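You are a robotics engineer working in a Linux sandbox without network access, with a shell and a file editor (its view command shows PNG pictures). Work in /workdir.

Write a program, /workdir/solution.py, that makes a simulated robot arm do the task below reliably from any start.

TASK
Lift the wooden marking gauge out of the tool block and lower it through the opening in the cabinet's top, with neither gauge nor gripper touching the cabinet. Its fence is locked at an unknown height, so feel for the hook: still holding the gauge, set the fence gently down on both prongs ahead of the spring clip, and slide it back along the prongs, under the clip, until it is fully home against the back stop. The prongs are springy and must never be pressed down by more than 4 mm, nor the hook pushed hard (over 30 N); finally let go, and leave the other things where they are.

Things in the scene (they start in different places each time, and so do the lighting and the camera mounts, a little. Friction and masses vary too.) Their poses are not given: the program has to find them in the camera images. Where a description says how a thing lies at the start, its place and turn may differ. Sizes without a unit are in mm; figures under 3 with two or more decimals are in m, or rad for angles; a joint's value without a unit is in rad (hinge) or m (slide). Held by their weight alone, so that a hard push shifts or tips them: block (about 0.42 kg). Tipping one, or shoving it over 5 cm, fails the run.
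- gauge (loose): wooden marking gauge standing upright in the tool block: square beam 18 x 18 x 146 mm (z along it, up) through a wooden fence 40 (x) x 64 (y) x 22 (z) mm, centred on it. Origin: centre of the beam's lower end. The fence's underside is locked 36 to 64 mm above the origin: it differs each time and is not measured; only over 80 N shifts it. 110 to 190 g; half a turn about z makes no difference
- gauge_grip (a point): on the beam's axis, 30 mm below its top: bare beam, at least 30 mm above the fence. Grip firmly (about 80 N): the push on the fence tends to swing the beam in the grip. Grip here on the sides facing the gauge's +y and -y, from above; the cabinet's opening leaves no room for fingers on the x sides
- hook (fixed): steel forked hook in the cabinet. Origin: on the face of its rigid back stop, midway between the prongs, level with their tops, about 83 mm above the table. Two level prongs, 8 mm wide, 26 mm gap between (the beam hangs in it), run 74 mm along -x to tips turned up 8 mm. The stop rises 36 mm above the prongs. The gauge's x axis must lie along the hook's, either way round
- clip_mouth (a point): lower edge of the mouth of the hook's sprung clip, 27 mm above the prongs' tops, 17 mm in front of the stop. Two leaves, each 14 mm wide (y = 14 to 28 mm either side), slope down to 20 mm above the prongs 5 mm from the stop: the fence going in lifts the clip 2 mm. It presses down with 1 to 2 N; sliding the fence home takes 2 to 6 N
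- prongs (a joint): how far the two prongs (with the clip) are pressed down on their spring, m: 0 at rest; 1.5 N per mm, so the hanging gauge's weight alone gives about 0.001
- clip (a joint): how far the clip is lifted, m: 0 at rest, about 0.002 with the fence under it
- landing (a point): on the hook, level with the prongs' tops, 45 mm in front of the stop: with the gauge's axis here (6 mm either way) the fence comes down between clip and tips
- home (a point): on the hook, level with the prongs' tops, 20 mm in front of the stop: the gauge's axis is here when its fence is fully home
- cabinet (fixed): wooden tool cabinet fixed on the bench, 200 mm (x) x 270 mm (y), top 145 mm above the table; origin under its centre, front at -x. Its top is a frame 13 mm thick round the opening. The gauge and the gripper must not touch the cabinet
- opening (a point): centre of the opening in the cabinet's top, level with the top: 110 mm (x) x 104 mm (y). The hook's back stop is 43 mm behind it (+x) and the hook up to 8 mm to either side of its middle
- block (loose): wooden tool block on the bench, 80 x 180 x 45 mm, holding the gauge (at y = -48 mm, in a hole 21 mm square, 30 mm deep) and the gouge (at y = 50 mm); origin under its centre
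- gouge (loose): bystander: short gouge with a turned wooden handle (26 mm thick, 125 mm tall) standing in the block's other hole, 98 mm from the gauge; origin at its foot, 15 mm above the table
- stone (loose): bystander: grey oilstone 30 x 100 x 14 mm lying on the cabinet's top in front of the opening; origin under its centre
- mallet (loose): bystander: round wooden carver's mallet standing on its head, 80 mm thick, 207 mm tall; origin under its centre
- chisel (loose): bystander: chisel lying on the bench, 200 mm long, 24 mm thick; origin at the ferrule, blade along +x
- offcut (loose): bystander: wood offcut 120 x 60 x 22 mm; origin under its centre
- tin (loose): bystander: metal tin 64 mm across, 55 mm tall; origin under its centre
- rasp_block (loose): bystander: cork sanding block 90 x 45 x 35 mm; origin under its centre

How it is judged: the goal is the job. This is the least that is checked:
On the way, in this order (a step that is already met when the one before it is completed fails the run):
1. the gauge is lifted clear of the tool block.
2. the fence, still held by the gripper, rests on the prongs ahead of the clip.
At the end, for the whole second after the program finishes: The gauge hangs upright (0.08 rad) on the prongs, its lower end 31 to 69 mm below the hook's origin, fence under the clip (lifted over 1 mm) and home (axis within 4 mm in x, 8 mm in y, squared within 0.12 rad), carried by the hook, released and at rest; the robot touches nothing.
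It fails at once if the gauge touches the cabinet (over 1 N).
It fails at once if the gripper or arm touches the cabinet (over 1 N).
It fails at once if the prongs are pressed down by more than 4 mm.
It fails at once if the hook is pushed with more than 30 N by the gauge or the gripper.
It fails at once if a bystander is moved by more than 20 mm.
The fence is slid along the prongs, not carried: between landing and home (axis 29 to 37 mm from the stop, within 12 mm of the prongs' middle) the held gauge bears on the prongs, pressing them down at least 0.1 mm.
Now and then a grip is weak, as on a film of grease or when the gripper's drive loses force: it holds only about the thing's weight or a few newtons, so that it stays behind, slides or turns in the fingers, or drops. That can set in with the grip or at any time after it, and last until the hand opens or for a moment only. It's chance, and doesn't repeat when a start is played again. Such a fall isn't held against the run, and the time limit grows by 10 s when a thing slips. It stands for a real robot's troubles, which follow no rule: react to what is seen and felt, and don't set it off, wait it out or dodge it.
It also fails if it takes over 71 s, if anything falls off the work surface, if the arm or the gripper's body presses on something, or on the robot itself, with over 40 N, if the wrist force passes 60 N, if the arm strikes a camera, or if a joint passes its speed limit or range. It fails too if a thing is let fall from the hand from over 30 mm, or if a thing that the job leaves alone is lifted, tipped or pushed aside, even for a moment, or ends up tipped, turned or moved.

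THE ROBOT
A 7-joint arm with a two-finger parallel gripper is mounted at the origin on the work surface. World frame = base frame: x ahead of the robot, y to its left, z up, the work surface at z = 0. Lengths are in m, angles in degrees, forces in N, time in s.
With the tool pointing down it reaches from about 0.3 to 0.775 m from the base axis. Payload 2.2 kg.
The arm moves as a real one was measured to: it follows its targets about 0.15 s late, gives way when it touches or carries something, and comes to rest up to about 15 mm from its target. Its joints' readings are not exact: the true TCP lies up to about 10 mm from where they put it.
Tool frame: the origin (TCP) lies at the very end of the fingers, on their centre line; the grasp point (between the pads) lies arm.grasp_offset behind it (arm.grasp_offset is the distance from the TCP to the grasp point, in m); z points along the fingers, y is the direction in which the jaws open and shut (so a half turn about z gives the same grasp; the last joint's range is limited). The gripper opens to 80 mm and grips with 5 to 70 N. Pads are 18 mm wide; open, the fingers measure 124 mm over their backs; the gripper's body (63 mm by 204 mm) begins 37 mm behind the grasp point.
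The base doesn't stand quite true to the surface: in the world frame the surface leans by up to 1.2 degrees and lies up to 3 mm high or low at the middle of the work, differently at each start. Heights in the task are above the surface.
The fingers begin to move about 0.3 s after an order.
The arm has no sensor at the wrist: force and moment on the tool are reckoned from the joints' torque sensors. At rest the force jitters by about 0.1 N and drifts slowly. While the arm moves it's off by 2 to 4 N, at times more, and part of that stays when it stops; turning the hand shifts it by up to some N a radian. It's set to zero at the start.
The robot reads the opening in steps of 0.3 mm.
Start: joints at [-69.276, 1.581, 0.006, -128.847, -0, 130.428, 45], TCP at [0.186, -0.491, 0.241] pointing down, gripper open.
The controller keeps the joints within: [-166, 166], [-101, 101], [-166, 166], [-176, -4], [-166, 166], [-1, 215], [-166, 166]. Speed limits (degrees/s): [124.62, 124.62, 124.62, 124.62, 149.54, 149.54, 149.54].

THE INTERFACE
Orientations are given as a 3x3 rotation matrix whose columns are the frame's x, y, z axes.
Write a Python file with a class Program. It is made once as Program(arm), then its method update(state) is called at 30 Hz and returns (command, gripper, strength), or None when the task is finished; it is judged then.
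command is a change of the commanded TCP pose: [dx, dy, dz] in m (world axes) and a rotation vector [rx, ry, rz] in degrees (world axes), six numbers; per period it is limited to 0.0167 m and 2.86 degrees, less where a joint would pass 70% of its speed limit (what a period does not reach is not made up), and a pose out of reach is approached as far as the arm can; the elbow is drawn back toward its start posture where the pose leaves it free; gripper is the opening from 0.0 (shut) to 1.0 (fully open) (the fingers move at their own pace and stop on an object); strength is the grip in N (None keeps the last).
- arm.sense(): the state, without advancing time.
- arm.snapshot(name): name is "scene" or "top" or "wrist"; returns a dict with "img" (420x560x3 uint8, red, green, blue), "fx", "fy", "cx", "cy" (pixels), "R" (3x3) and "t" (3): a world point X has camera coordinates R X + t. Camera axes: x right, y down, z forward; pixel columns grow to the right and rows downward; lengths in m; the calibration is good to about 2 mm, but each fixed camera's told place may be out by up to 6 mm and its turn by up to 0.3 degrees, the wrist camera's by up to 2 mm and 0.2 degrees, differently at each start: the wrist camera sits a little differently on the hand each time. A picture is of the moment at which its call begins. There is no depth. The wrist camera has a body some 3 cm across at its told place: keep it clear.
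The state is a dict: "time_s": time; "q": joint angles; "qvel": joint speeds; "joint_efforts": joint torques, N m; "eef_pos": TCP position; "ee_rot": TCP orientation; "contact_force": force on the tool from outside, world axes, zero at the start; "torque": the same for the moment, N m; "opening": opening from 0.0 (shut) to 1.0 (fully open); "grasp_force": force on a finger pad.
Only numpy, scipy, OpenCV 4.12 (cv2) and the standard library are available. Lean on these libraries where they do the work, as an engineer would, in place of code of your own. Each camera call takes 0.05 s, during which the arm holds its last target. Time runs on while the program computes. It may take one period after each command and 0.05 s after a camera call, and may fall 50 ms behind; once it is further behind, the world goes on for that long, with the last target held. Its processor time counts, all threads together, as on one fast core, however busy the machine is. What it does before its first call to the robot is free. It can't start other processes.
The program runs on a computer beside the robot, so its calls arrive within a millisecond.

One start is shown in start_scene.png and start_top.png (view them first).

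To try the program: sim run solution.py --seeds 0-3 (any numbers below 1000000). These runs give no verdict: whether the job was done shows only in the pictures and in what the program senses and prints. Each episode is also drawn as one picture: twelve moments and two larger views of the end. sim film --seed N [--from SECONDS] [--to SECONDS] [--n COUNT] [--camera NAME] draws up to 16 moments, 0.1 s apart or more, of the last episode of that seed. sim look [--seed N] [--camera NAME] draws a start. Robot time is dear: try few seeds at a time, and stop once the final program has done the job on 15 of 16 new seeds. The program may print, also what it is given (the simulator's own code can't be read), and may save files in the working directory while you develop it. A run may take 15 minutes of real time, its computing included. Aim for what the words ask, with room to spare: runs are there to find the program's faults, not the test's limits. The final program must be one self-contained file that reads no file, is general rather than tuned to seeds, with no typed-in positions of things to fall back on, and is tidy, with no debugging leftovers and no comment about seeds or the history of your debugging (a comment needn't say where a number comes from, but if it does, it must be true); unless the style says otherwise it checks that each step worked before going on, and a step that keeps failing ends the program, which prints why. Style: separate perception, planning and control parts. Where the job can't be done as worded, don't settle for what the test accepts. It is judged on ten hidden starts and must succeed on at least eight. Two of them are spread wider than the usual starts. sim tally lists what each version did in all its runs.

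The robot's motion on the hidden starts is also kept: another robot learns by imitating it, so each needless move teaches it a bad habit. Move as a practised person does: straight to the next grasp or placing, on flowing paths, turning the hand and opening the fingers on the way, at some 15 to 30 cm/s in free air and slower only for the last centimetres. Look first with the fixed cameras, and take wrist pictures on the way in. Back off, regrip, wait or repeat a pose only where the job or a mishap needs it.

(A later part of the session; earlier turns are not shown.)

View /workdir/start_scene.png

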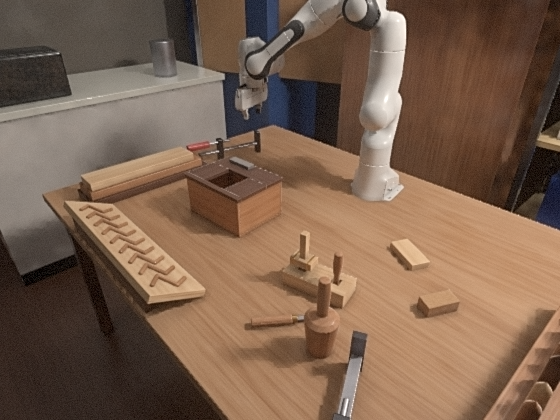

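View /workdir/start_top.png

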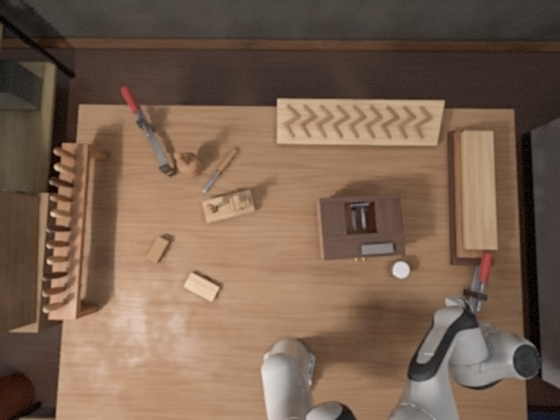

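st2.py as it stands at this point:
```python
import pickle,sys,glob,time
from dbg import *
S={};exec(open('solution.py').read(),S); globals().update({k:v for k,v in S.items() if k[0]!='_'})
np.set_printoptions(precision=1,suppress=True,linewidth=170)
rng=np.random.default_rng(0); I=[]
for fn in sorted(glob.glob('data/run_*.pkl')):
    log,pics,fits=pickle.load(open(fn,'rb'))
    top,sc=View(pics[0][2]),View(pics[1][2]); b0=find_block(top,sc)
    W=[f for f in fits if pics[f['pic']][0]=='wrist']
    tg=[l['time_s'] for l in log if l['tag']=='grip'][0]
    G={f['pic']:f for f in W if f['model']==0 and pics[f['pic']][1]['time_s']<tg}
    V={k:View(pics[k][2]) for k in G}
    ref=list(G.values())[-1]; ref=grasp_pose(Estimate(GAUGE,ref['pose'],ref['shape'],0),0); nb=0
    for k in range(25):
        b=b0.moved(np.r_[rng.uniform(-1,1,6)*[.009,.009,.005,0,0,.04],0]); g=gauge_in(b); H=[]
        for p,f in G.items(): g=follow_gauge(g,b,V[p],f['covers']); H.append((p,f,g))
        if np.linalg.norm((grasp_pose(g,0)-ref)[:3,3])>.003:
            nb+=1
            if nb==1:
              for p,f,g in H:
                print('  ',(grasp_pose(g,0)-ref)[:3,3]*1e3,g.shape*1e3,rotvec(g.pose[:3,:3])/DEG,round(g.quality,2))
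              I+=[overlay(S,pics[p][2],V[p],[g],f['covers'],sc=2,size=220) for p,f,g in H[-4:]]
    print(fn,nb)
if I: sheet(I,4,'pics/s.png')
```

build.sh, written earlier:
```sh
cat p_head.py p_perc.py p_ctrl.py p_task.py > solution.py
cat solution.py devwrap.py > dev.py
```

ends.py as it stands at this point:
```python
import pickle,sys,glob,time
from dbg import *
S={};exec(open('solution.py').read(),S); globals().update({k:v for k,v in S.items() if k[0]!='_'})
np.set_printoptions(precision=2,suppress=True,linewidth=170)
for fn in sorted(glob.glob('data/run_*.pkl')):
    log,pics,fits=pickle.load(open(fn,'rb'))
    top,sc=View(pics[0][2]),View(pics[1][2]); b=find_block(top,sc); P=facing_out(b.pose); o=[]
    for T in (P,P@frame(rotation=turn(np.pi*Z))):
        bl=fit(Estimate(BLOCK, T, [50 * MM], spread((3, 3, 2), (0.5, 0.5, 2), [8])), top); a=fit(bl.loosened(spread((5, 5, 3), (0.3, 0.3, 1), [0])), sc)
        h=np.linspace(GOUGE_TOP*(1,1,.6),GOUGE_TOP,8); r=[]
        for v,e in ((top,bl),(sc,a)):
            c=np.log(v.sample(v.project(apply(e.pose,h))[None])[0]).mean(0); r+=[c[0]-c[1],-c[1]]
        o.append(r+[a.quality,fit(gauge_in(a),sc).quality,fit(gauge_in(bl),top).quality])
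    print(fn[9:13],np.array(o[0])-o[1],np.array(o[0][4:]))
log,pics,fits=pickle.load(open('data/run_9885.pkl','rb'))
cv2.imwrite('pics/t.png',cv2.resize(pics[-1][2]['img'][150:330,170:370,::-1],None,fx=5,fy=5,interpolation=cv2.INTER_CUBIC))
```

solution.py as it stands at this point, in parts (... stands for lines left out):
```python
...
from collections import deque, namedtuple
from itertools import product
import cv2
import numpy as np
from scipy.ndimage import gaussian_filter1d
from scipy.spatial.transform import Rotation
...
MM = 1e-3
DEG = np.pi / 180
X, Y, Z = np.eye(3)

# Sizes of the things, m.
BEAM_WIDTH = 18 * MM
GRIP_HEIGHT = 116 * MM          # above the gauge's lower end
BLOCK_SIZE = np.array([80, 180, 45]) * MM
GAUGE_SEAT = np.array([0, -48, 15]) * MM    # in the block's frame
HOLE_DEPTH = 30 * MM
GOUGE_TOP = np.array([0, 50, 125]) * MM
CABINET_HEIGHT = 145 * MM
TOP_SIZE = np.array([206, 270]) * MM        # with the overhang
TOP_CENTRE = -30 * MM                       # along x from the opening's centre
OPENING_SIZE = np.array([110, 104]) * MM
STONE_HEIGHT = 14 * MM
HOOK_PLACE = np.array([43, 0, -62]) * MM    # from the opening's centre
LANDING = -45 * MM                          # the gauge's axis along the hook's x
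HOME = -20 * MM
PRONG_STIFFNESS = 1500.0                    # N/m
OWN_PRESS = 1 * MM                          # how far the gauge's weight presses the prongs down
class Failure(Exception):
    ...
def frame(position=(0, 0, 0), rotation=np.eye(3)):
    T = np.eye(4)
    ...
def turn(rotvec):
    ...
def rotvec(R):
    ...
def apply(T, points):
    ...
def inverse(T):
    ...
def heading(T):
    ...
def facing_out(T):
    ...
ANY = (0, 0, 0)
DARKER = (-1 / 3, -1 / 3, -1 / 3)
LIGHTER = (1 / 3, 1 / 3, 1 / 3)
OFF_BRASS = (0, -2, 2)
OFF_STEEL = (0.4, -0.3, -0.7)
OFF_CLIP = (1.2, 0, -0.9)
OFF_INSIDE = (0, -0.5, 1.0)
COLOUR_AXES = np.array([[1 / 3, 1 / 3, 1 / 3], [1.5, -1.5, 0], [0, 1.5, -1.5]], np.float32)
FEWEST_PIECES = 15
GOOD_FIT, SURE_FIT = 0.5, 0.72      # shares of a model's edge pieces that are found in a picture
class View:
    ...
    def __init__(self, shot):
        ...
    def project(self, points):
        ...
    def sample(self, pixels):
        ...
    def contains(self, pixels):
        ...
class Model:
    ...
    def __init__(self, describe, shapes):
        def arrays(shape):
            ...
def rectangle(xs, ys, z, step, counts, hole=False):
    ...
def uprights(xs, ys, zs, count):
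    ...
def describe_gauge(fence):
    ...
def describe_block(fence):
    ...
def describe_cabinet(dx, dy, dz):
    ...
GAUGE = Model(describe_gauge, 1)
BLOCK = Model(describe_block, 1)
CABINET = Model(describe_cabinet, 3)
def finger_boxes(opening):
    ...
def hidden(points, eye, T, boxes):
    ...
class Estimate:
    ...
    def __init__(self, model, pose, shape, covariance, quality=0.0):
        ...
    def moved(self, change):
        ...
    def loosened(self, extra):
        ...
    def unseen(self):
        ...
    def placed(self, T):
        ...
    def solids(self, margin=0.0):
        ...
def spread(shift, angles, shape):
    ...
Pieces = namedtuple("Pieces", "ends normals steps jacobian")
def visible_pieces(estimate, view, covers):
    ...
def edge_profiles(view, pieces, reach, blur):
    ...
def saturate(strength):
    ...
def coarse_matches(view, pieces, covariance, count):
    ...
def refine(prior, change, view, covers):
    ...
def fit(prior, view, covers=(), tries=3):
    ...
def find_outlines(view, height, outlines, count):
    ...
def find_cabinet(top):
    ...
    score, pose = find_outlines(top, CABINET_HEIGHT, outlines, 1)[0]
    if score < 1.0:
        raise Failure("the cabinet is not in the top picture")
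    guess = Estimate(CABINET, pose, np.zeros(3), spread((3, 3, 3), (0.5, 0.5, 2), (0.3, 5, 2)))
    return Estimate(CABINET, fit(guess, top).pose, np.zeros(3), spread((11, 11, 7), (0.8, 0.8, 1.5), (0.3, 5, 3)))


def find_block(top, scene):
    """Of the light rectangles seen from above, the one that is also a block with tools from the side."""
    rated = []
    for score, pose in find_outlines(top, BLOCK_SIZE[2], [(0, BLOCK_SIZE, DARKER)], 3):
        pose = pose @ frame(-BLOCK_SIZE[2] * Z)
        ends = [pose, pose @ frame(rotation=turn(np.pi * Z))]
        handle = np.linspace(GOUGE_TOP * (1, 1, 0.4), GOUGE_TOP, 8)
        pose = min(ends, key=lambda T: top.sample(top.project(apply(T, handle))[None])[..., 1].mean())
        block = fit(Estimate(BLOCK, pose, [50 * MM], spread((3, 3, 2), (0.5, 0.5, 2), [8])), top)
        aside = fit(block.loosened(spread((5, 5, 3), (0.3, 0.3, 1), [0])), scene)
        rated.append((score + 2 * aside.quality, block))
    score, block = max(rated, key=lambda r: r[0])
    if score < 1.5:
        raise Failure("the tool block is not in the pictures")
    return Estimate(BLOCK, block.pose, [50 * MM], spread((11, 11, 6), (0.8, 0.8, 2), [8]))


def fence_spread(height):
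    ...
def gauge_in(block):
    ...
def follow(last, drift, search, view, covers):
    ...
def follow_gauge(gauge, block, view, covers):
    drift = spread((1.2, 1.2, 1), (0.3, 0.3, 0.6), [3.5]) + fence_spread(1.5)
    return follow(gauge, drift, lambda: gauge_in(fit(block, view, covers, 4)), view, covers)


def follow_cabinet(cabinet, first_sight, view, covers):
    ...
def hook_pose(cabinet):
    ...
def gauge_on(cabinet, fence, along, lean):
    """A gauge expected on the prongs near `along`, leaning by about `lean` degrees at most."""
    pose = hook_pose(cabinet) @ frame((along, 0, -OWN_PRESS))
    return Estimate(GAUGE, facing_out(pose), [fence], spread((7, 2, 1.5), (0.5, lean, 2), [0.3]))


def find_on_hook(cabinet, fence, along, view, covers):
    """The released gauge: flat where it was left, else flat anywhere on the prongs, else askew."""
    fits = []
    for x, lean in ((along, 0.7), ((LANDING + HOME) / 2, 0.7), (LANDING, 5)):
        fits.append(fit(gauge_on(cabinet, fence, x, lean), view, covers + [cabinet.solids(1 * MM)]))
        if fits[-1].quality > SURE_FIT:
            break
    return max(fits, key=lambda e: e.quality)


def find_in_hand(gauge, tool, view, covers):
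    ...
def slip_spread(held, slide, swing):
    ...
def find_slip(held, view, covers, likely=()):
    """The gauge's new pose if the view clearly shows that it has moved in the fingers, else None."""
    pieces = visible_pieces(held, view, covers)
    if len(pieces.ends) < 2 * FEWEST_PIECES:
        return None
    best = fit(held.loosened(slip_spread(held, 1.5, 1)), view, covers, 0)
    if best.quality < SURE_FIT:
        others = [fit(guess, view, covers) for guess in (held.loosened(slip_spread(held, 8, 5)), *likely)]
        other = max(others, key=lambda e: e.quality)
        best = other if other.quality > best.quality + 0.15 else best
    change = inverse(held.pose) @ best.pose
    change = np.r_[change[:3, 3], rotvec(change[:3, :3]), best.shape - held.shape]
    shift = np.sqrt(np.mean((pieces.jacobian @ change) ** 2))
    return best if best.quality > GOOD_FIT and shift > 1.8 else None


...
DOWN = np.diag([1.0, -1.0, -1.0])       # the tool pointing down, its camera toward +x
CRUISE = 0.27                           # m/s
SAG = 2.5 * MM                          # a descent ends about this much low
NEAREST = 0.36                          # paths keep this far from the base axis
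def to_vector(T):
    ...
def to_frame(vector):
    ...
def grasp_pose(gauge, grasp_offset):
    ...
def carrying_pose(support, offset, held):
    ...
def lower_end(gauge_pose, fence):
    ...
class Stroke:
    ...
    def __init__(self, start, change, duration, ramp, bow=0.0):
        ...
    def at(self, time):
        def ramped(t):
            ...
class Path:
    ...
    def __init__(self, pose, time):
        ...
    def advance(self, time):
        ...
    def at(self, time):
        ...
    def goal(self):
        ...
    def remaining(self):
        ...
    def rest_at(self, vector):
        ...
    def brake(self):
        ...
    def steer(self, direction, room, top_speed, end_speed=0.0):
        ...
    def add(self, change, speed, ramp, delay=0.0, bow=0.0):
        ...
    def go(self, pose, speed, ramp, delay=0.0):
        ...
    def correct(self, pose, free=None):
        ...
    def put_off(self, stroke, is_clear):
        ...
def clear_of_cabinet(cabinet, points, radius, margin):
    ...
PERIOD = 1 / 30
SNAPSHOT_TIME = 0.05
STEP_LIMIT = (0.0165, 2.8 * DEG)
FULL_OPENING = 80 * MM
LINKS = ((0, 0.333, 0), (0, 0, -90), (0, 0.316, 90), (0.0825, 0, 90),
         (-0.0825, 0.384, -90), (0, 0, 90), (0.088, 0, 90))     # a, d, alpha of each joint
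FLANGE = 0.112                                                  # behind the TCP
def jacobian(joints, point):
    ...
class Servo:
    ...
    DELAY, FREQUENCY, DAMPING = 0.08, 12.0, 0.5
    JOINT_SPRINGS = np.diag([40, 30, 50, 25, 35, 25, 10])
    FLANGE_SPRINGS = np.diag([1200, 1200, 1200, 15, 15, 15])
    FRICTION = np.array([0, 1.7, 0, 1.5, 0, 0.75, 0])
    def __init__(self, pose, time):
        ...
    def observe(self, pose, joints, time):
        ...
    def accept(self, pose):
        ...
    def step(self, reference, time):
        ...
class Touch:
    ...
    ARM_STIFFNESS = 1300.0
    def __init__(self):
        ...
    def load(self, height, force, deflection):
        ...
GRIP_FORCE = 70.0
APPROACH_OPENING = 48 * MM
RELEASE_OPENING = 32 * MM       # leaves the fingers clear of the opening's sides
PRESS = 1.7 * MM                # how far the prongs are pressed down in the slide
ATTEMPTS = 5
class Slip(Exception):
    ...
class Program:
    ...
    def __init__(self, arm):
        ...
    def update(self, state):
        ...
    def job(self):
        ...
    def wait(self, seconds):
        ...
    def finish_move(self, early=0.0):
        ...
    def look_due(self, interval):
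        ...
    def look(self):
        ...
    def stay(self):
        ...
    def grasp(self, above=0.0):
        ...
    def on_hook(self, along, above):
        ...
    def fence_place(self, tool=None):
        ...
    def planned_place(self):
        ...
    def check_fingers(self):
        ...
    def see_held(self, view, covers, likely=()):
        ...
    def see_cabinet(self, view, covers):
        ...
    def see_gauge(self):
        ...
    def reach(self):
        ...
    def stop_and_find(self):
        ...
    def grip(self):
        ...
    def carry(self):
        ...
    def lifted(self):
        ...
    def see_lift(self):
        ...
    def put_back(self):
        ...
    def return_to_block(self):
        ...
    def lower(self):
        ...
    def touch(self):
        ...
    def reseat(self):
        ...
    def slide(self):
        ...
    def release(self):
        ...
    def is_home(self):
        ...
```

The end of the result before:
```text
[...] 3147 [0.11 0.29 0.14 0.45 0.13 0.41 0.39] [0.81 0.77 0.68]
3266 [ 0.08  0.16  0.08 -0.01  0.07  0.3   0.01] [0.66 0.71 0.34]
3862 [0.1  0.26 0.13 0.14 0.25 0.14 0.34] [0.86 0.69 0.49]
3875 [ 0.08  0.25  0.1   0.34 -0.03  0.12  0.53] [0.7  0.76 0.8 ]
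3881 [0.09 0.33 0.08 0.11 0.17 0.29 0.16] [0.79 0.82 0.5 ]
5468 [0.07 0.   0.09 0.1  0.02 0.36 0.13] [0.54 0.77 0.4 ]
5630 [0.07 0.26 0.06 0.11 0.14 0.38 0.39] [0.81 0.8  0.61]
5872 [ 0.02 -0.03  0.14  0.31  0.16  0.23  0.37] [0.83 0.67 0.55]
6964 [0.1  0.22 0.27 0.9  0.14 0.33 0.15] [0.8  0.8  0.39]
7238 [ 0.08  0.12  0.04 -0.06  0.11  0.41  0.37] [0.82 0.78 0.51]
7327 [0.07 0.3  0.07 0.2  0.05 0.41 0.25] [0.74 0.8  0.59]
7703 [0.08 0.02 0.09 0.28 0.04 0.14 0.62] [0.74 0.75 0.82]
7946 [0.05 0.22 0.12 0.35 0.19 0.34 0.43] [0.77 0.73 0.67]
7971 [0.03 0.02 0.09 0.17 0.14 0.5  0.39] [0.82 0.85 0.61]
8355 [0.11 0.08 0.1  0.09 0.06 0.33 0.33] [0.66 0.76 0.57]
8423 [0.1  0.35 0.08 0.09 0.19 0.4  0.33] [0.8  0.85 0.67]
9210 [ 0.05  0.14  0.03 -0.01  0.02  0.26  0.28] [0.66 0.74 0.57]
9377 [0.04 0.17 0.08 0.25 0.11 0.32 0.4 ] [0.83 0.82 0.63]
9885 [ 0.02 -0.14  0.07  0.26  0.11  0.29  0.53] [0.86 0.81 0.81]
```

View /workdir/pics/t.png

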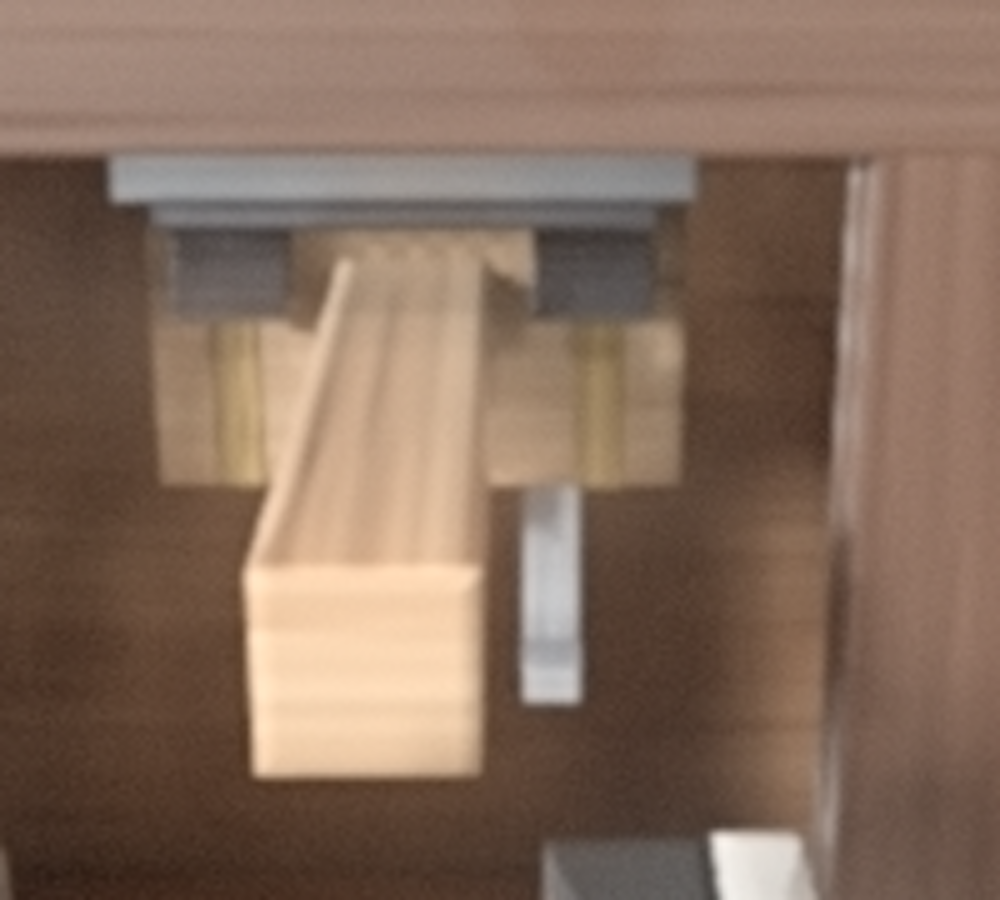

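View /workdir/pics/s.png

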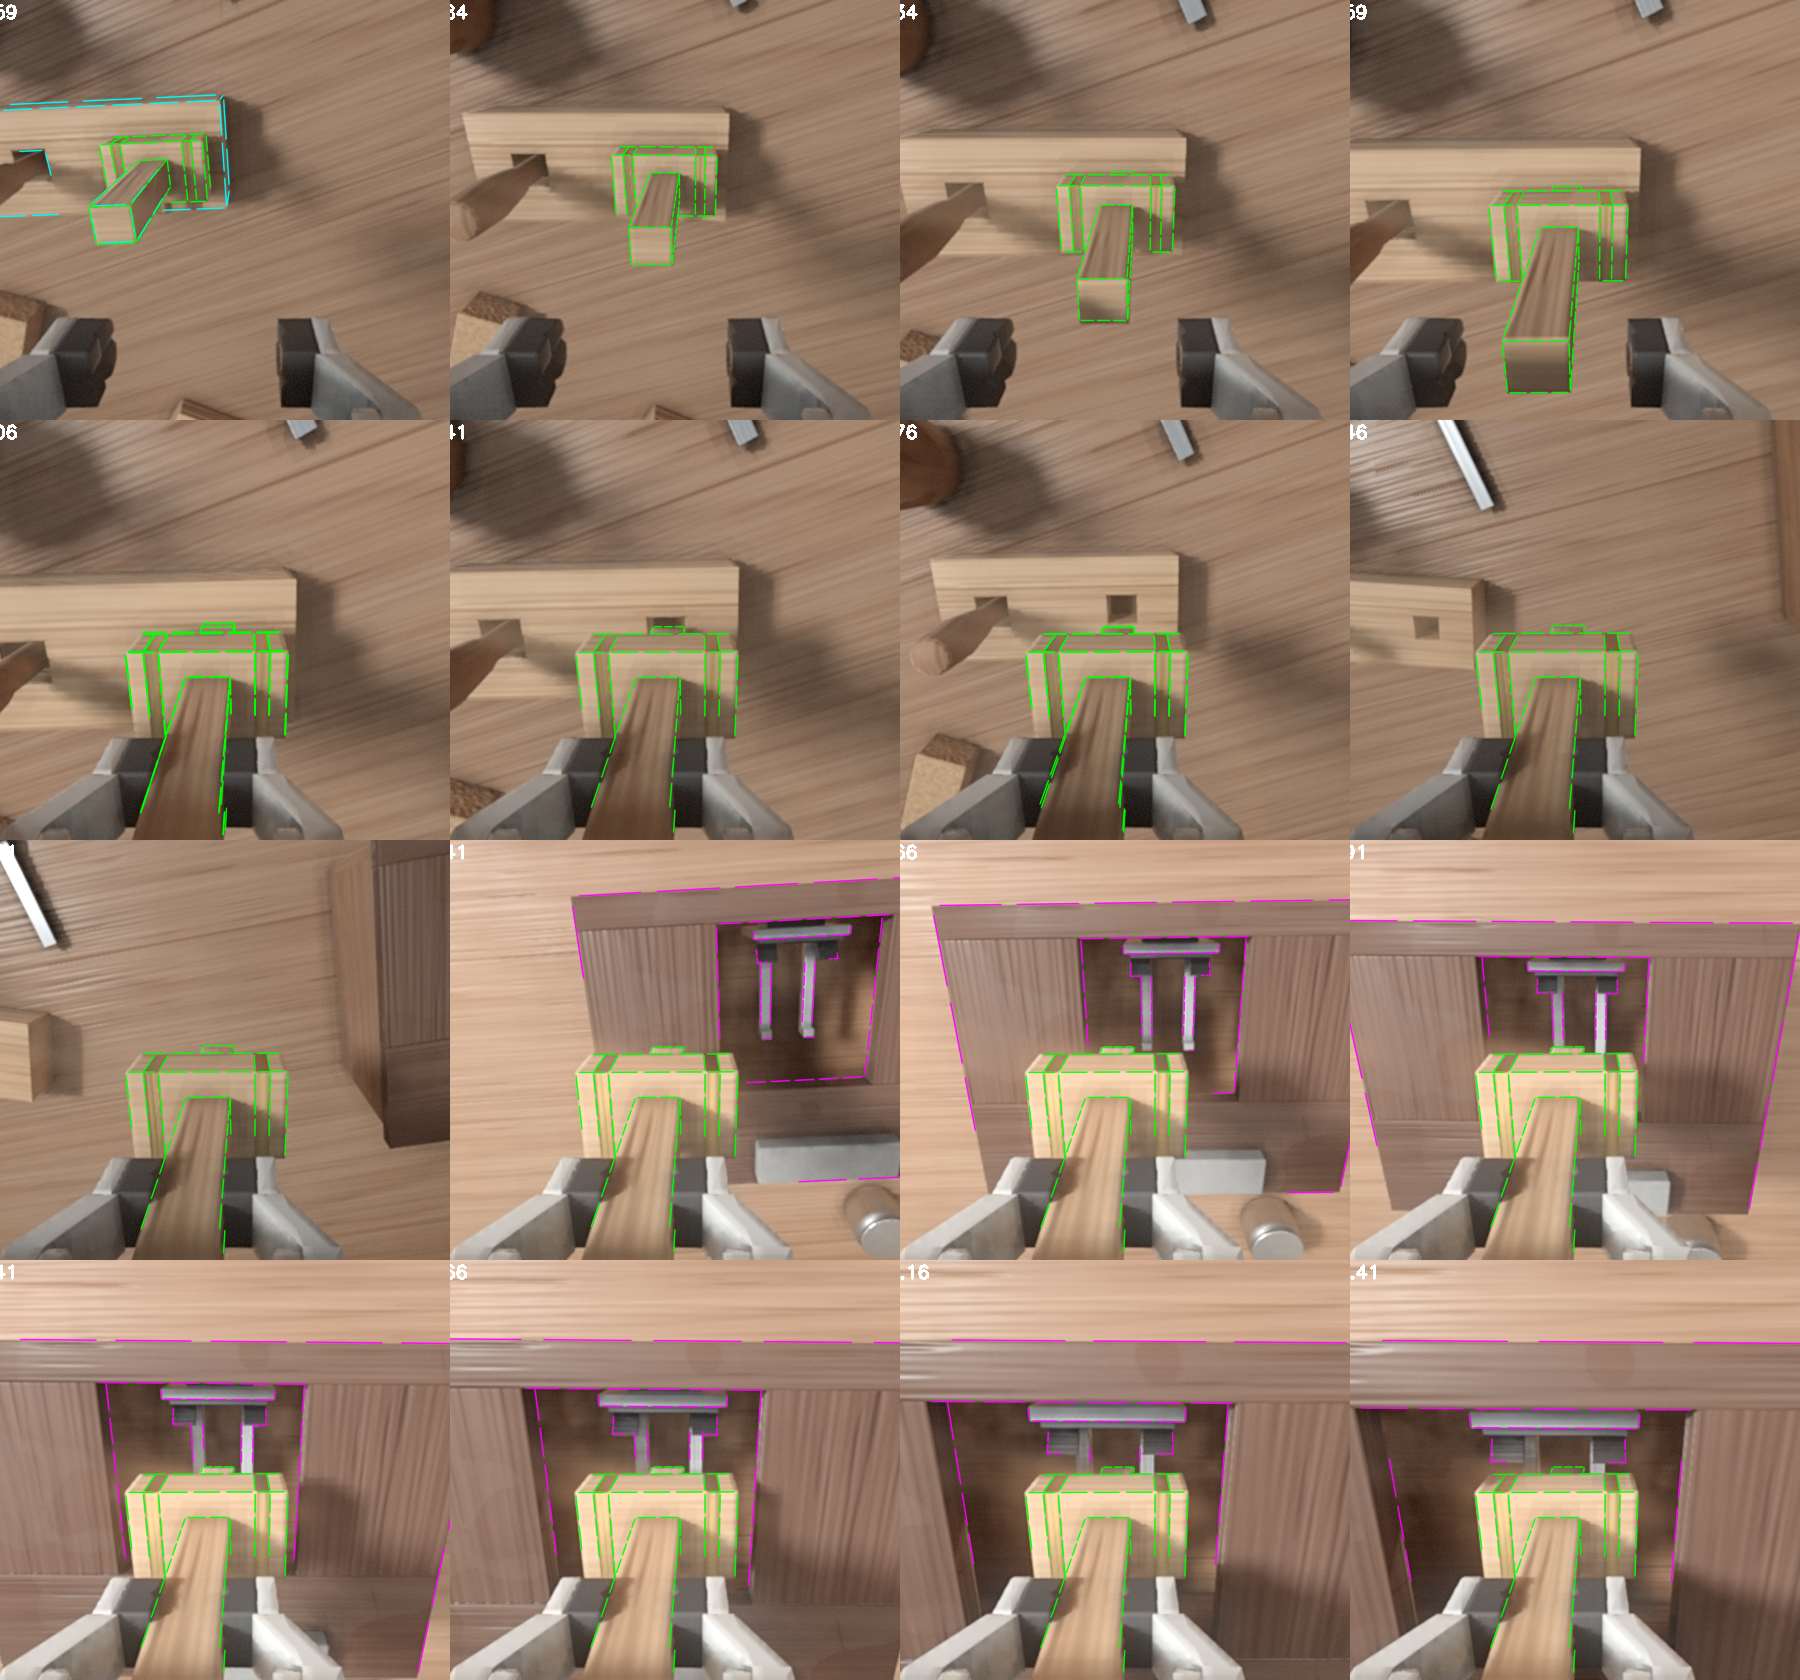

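```bash
cd /workdir; python3 - <<'E'
def sub(s,a,b):
    assert a in s,a
    return s.replace(a,b)
s=open('p_perc.py').read()
a=s.index('def find_block');b=s.index('    score, block = max(rated')
s=s[:a]+'''def find_block(top, scene):
    """Of the light rectangles seen from above, the one and the way round that both cameras see the gauge in."""
    outlines = find_outlines(top, BLOCK_SIZE[2], [(0, BLOCK_SIZE, DARKER)], 3)
    rated = []
    for (score, pose), yaw in product(outlines, (0, np.pi)):
        if score < outlines[0][0] - 0.4:
            break
        pose = pose @ frame(-BLOCK_SIZE[2] * Z, turn(yaw * Z))
        above = fit(Estimate(BLOCK, pose, [MID_FENCE], spread((3, 3, 2), (0.5, 0.5, 2), [8])), top, tries=2)
        aside = fit(above.loosened(spread((5, 5, 3), (0.3, 0.3, 1), [0])), scene)
        support = aside.quality + fit(gauge_in(aside), scene).quality + fit(gauge_in(above), top, tries=2).quality
        rated.append((score + support, above))
'''+s[b:]
s=sub(s,"if score < 1.5:\n        raise Failure(\"the tool","if score < 1.8:\n        raise Failure(\"the tool")
s=sub(s,"[50 * MM], spread((11","[MID_FENCE], spread((11")
s=sub(s,"(0.3, 0.3, 0.6), [3.5]","(0.12, 0.12, 0.5), [3.5]")
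s=sub(s,"(0.5, lean, 2), [0.3]","(0.3, lean, 0.3 + lean), [0.3]").replace("(along, 0.7), ((LANDING + HOME) / 2, 0.7)","(along, 0.5), ((LANDING + HOME) / 2, 0.5)")
s=sub(s,"best.quality + 0.15 else","best.quality + 0.25 else")
open('p_perc.py','w').write(s)
s=open('p_head.py').read()
s=sub(s,"GOUGE_TOP = np.array([0, 50, 125]) * MM\n","")
s=sub(s,"BLOCK_SIZE =","MID_FENCE = 50 * MM             # middle of the range in which the fence is locked\nBLOCK_SIZE =")
open('p_head.py','w').write(s)
E
sh build.sh; cat > ends.py <<'E'
import pickle,sys,glob,time
S={};exec(open('solution.py').read(),S); globals().update({k:v for k,v in S.items() if k[0]!='_'})
np.set_printoptions(precision=2,suppress=True,linewidth=170)
for fn in sorted(glob.glob('data/run_*.pkl')):
    log,pics,fits=pickle.load(open(fn,'rb'))
    top,sc=View(pics[0][2]),View(pics[1][2]); t=time.time(); b=find_block(top,sc); t=time.time()-t
    o=[s for s,_ in find_outlines(top, BLOCK_SIZE[2], [(0, BLOCK_SIZE, DARKER)], 3)]; c=[s for s,_ in find_outlines(top,CABINET_HEIGHT,[(0, OPENING_SIZE, LIGHTER), (TOP_CENTRE, TOP_SIZE, (0, 3, -2))],2)]
    r=''
    if fn[9:13]!='5872':
      f=[f for f in fits if f['model']==0][-1]; C=[f for f in fits if f['model']==2][-1]; cab=Estimate(CABINET,C['pose'],C['shape'],C['cov'])
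      g=find_on_hook(cab,f['shape'][0],HOME,View(pics[f['pic']][2]),f['covers'][:1]); T=inverse(hook_pose(cab))@g.pose; r=(T[:3,3]*1e3,rotvec(T[:3,:3])/DEG,round(g.quality,2))
    print(fn[9:13],'%.2f'%t,b.pose[:2,3],round(heading(b.pose)/DEG),np.array(o),np.array(c),*r)
E
python3 ends.py; mv data/run_5872.pkl data/x_5872.pkl; python3 st2.py | grep -v ' 0$'
```

```text
0637 0.12 [0.55 0.18] -3 [1.32 0.71 0.68] [2.67 0.93] [-18.46  -0.42  -0.1 ] [0.54 0.39 0.12] 0.87
0916 0.12 [0.46 0.29] 13 [1.31 0.69 0.65] [2.33 1.11] [-19.77  -1.03  -0.38] [0.03 0.16 0.63] 0.76
1414 0.12 [0.51 0.24] 13 [1.39 0.81 0.78] [2.56 1.05] [-18.99  -0.68   0.25] [0.26 0.36 0.35] 0.81
1457 0.11 [0.45 0.17] -12 [1.41 0.76 0.68] [2.74 1.03] [-18.92  -0.71  -0.31] [0.34 0.34 0.32] 0.85
1517 0.12 [0.44 0.15] -16 [1.39 0.72 0.69] [2.58 1.06] [-19.3   -0.64   0.16] [0.11 0.59 0.74] 0.87
1704 0.12 [0.5  0.21] 24 [1.4  0.72 0.62] [2.32 0.9 ] [-22.44  -0.18  -1.24] [0.48 1.24 3.68] 0.85
2227 0.12 [0.4  0.33] 24 [1.15 0.75 0.64] [2.47 1.02] [-20.32  -0.73  -1.37] [0.28 0.15 0.78] 0.76
2663 0.12 [0.57 0.16] 15 [1.35 0.83 0.81] [2.64 1.15] [-19.67  -0.66  -0.42] [ 0.25  0.54 -0.04] 0.83
3147 0.11 [0.42 0.18] -25 [1.44 0.71 0.68] [2.6  0.91] [-19.44  -0.11   0.41] [0.26 0.56 0.42] 0.87
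3266 0.11 [0.51 0.18] 19 [1.29 0.86 0.76] [2.5  1.52] [-19.25  -0.88   1.05] [ 0.28  0.27 -0.21] 0.93
3862 0.17 [0.39 0.2 ] 17 [1.23 0.86 0.56] [2.77 1.71] [-19.78  -0.62   0.43] [0.27 0.28 0.37] 0.87
3875 0.18 [0.62 0.13] -25 [1.18 0.82 0.69] [2.73 1.25] [-18.01  -0.52  -0.06] [ 0.44  0.04 -0.18] 0.84
3881 0.12 [0.5  0.13] 8 [1.44 0.76 0.59] [2.58 1.08] [-19.29  -1.51   0.6 ] [0.13 0.19 0.65] 0.83
5468 0.25 [0.44 0.29] -14 [0.86 0.77 0.67] [2.89 0.89] [-19.61  -0.37  -0.37] [-0.1   0.05  0.73] 0.83
5630 0.25 [0.37 0.21] 26 [1.05 0.71 0.69] [2.17 0.89] [-19.6   -0.73   1.23] [0.18 0.13 0.5 ] 0.8
5872 0.18 [0.44 0.31] 5 [1.14 0.78 0.74] [2.25 1.12]
6964 0.11 [0.38 0.24] -21 [1.4  0.79 0.71] [2.82 1.04] [-19.25  -0.59   0.89] [-0.27  0.27  0.2 ] 0.83
7238 0.11 [0.4  0.24] 2 [1.2  0.67 0.55] [2.52 0.87] [-19.87  -0.23   0.12] [ 0.35  0.47 -0.18] 0.81
7327 0.11 [0.44 0.12] 17 [1.33 0.73 0.66] [2.79 1.25] [-19.96  -1.6    0.18] [ 0.3   0.27 -0.03] 0.81
7703 0.24 [0.36 0.32] 24 [0.89 0.69 0.64] [1.96 0.84] [-19.74  -0.26  -0.34] [-0.06  0.1   0.33] 0.8
7946 0.11 [0.37 0.31] 5 [1.24 0.73 0.57] [2.2  0.89] [-20.11  -0.63  -0.16] [0.16 0.45 0.11] 0.98
7971 0.19 [0.49 0.32] -3 [1.11 0.74 0.63] [2.49 0.96] [-21.1   -0.79   0.57] [-0.12  0.06  0.23] 0.78
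8355 0.12 [0.54 0.21] 10 [1.17 0.73 0.7 ] [2.11 1.06] [-19.87  -1.15  -0.03] [-0.18  0.13  0.29] 0.8
8423 0.12 [0.52 0.28] 24 [1.3  0.78 0.75] [2.04 0.98] [-20.    -1.21   0.36] [0.44 0.46 0.07] 0.91
9210 0.12 [0.64 0.32] 14 [1.31 0.66 0.61] [2.78 1.01] [-19.27  -0.38  -0.34] [0.27 0.33 0.39] 0.83
9377 0.13 [0.34 0.3 ] -11 [1.27 0.72 0.7 ] [2.2  0.99] [-19.09  -0.58   1.01] [-0.17 -0.02  0.34] 0.81
9885 0.11 [0.55 0.27] -18 [1.16 0.71 0.7 ] [2.67 0.92] [-22.71   0.19  -1.34] [0.22 0.49 2.94] 0.83
   [ 0.6 -1.8 -1. ] [42.1] [-0.2 -0.4 15.7] 0.88
   [ 0.1 -1.2 -1.3] [43.8] [-0.5 -0.6 15.5] 0.88
   [-0.1 -0.6 -1.9] [44.5] [-0.6 -0.8 15.4] 0.88
   [-0.2  0.1 -0.4] [43.6] [-0.6 -0.6 15.4] 0.88
   [-0.6  0.9 -4.8] [47.7] [-0.6 -0.5 15.5] 0.88
data/run_3862.pkl 7
```

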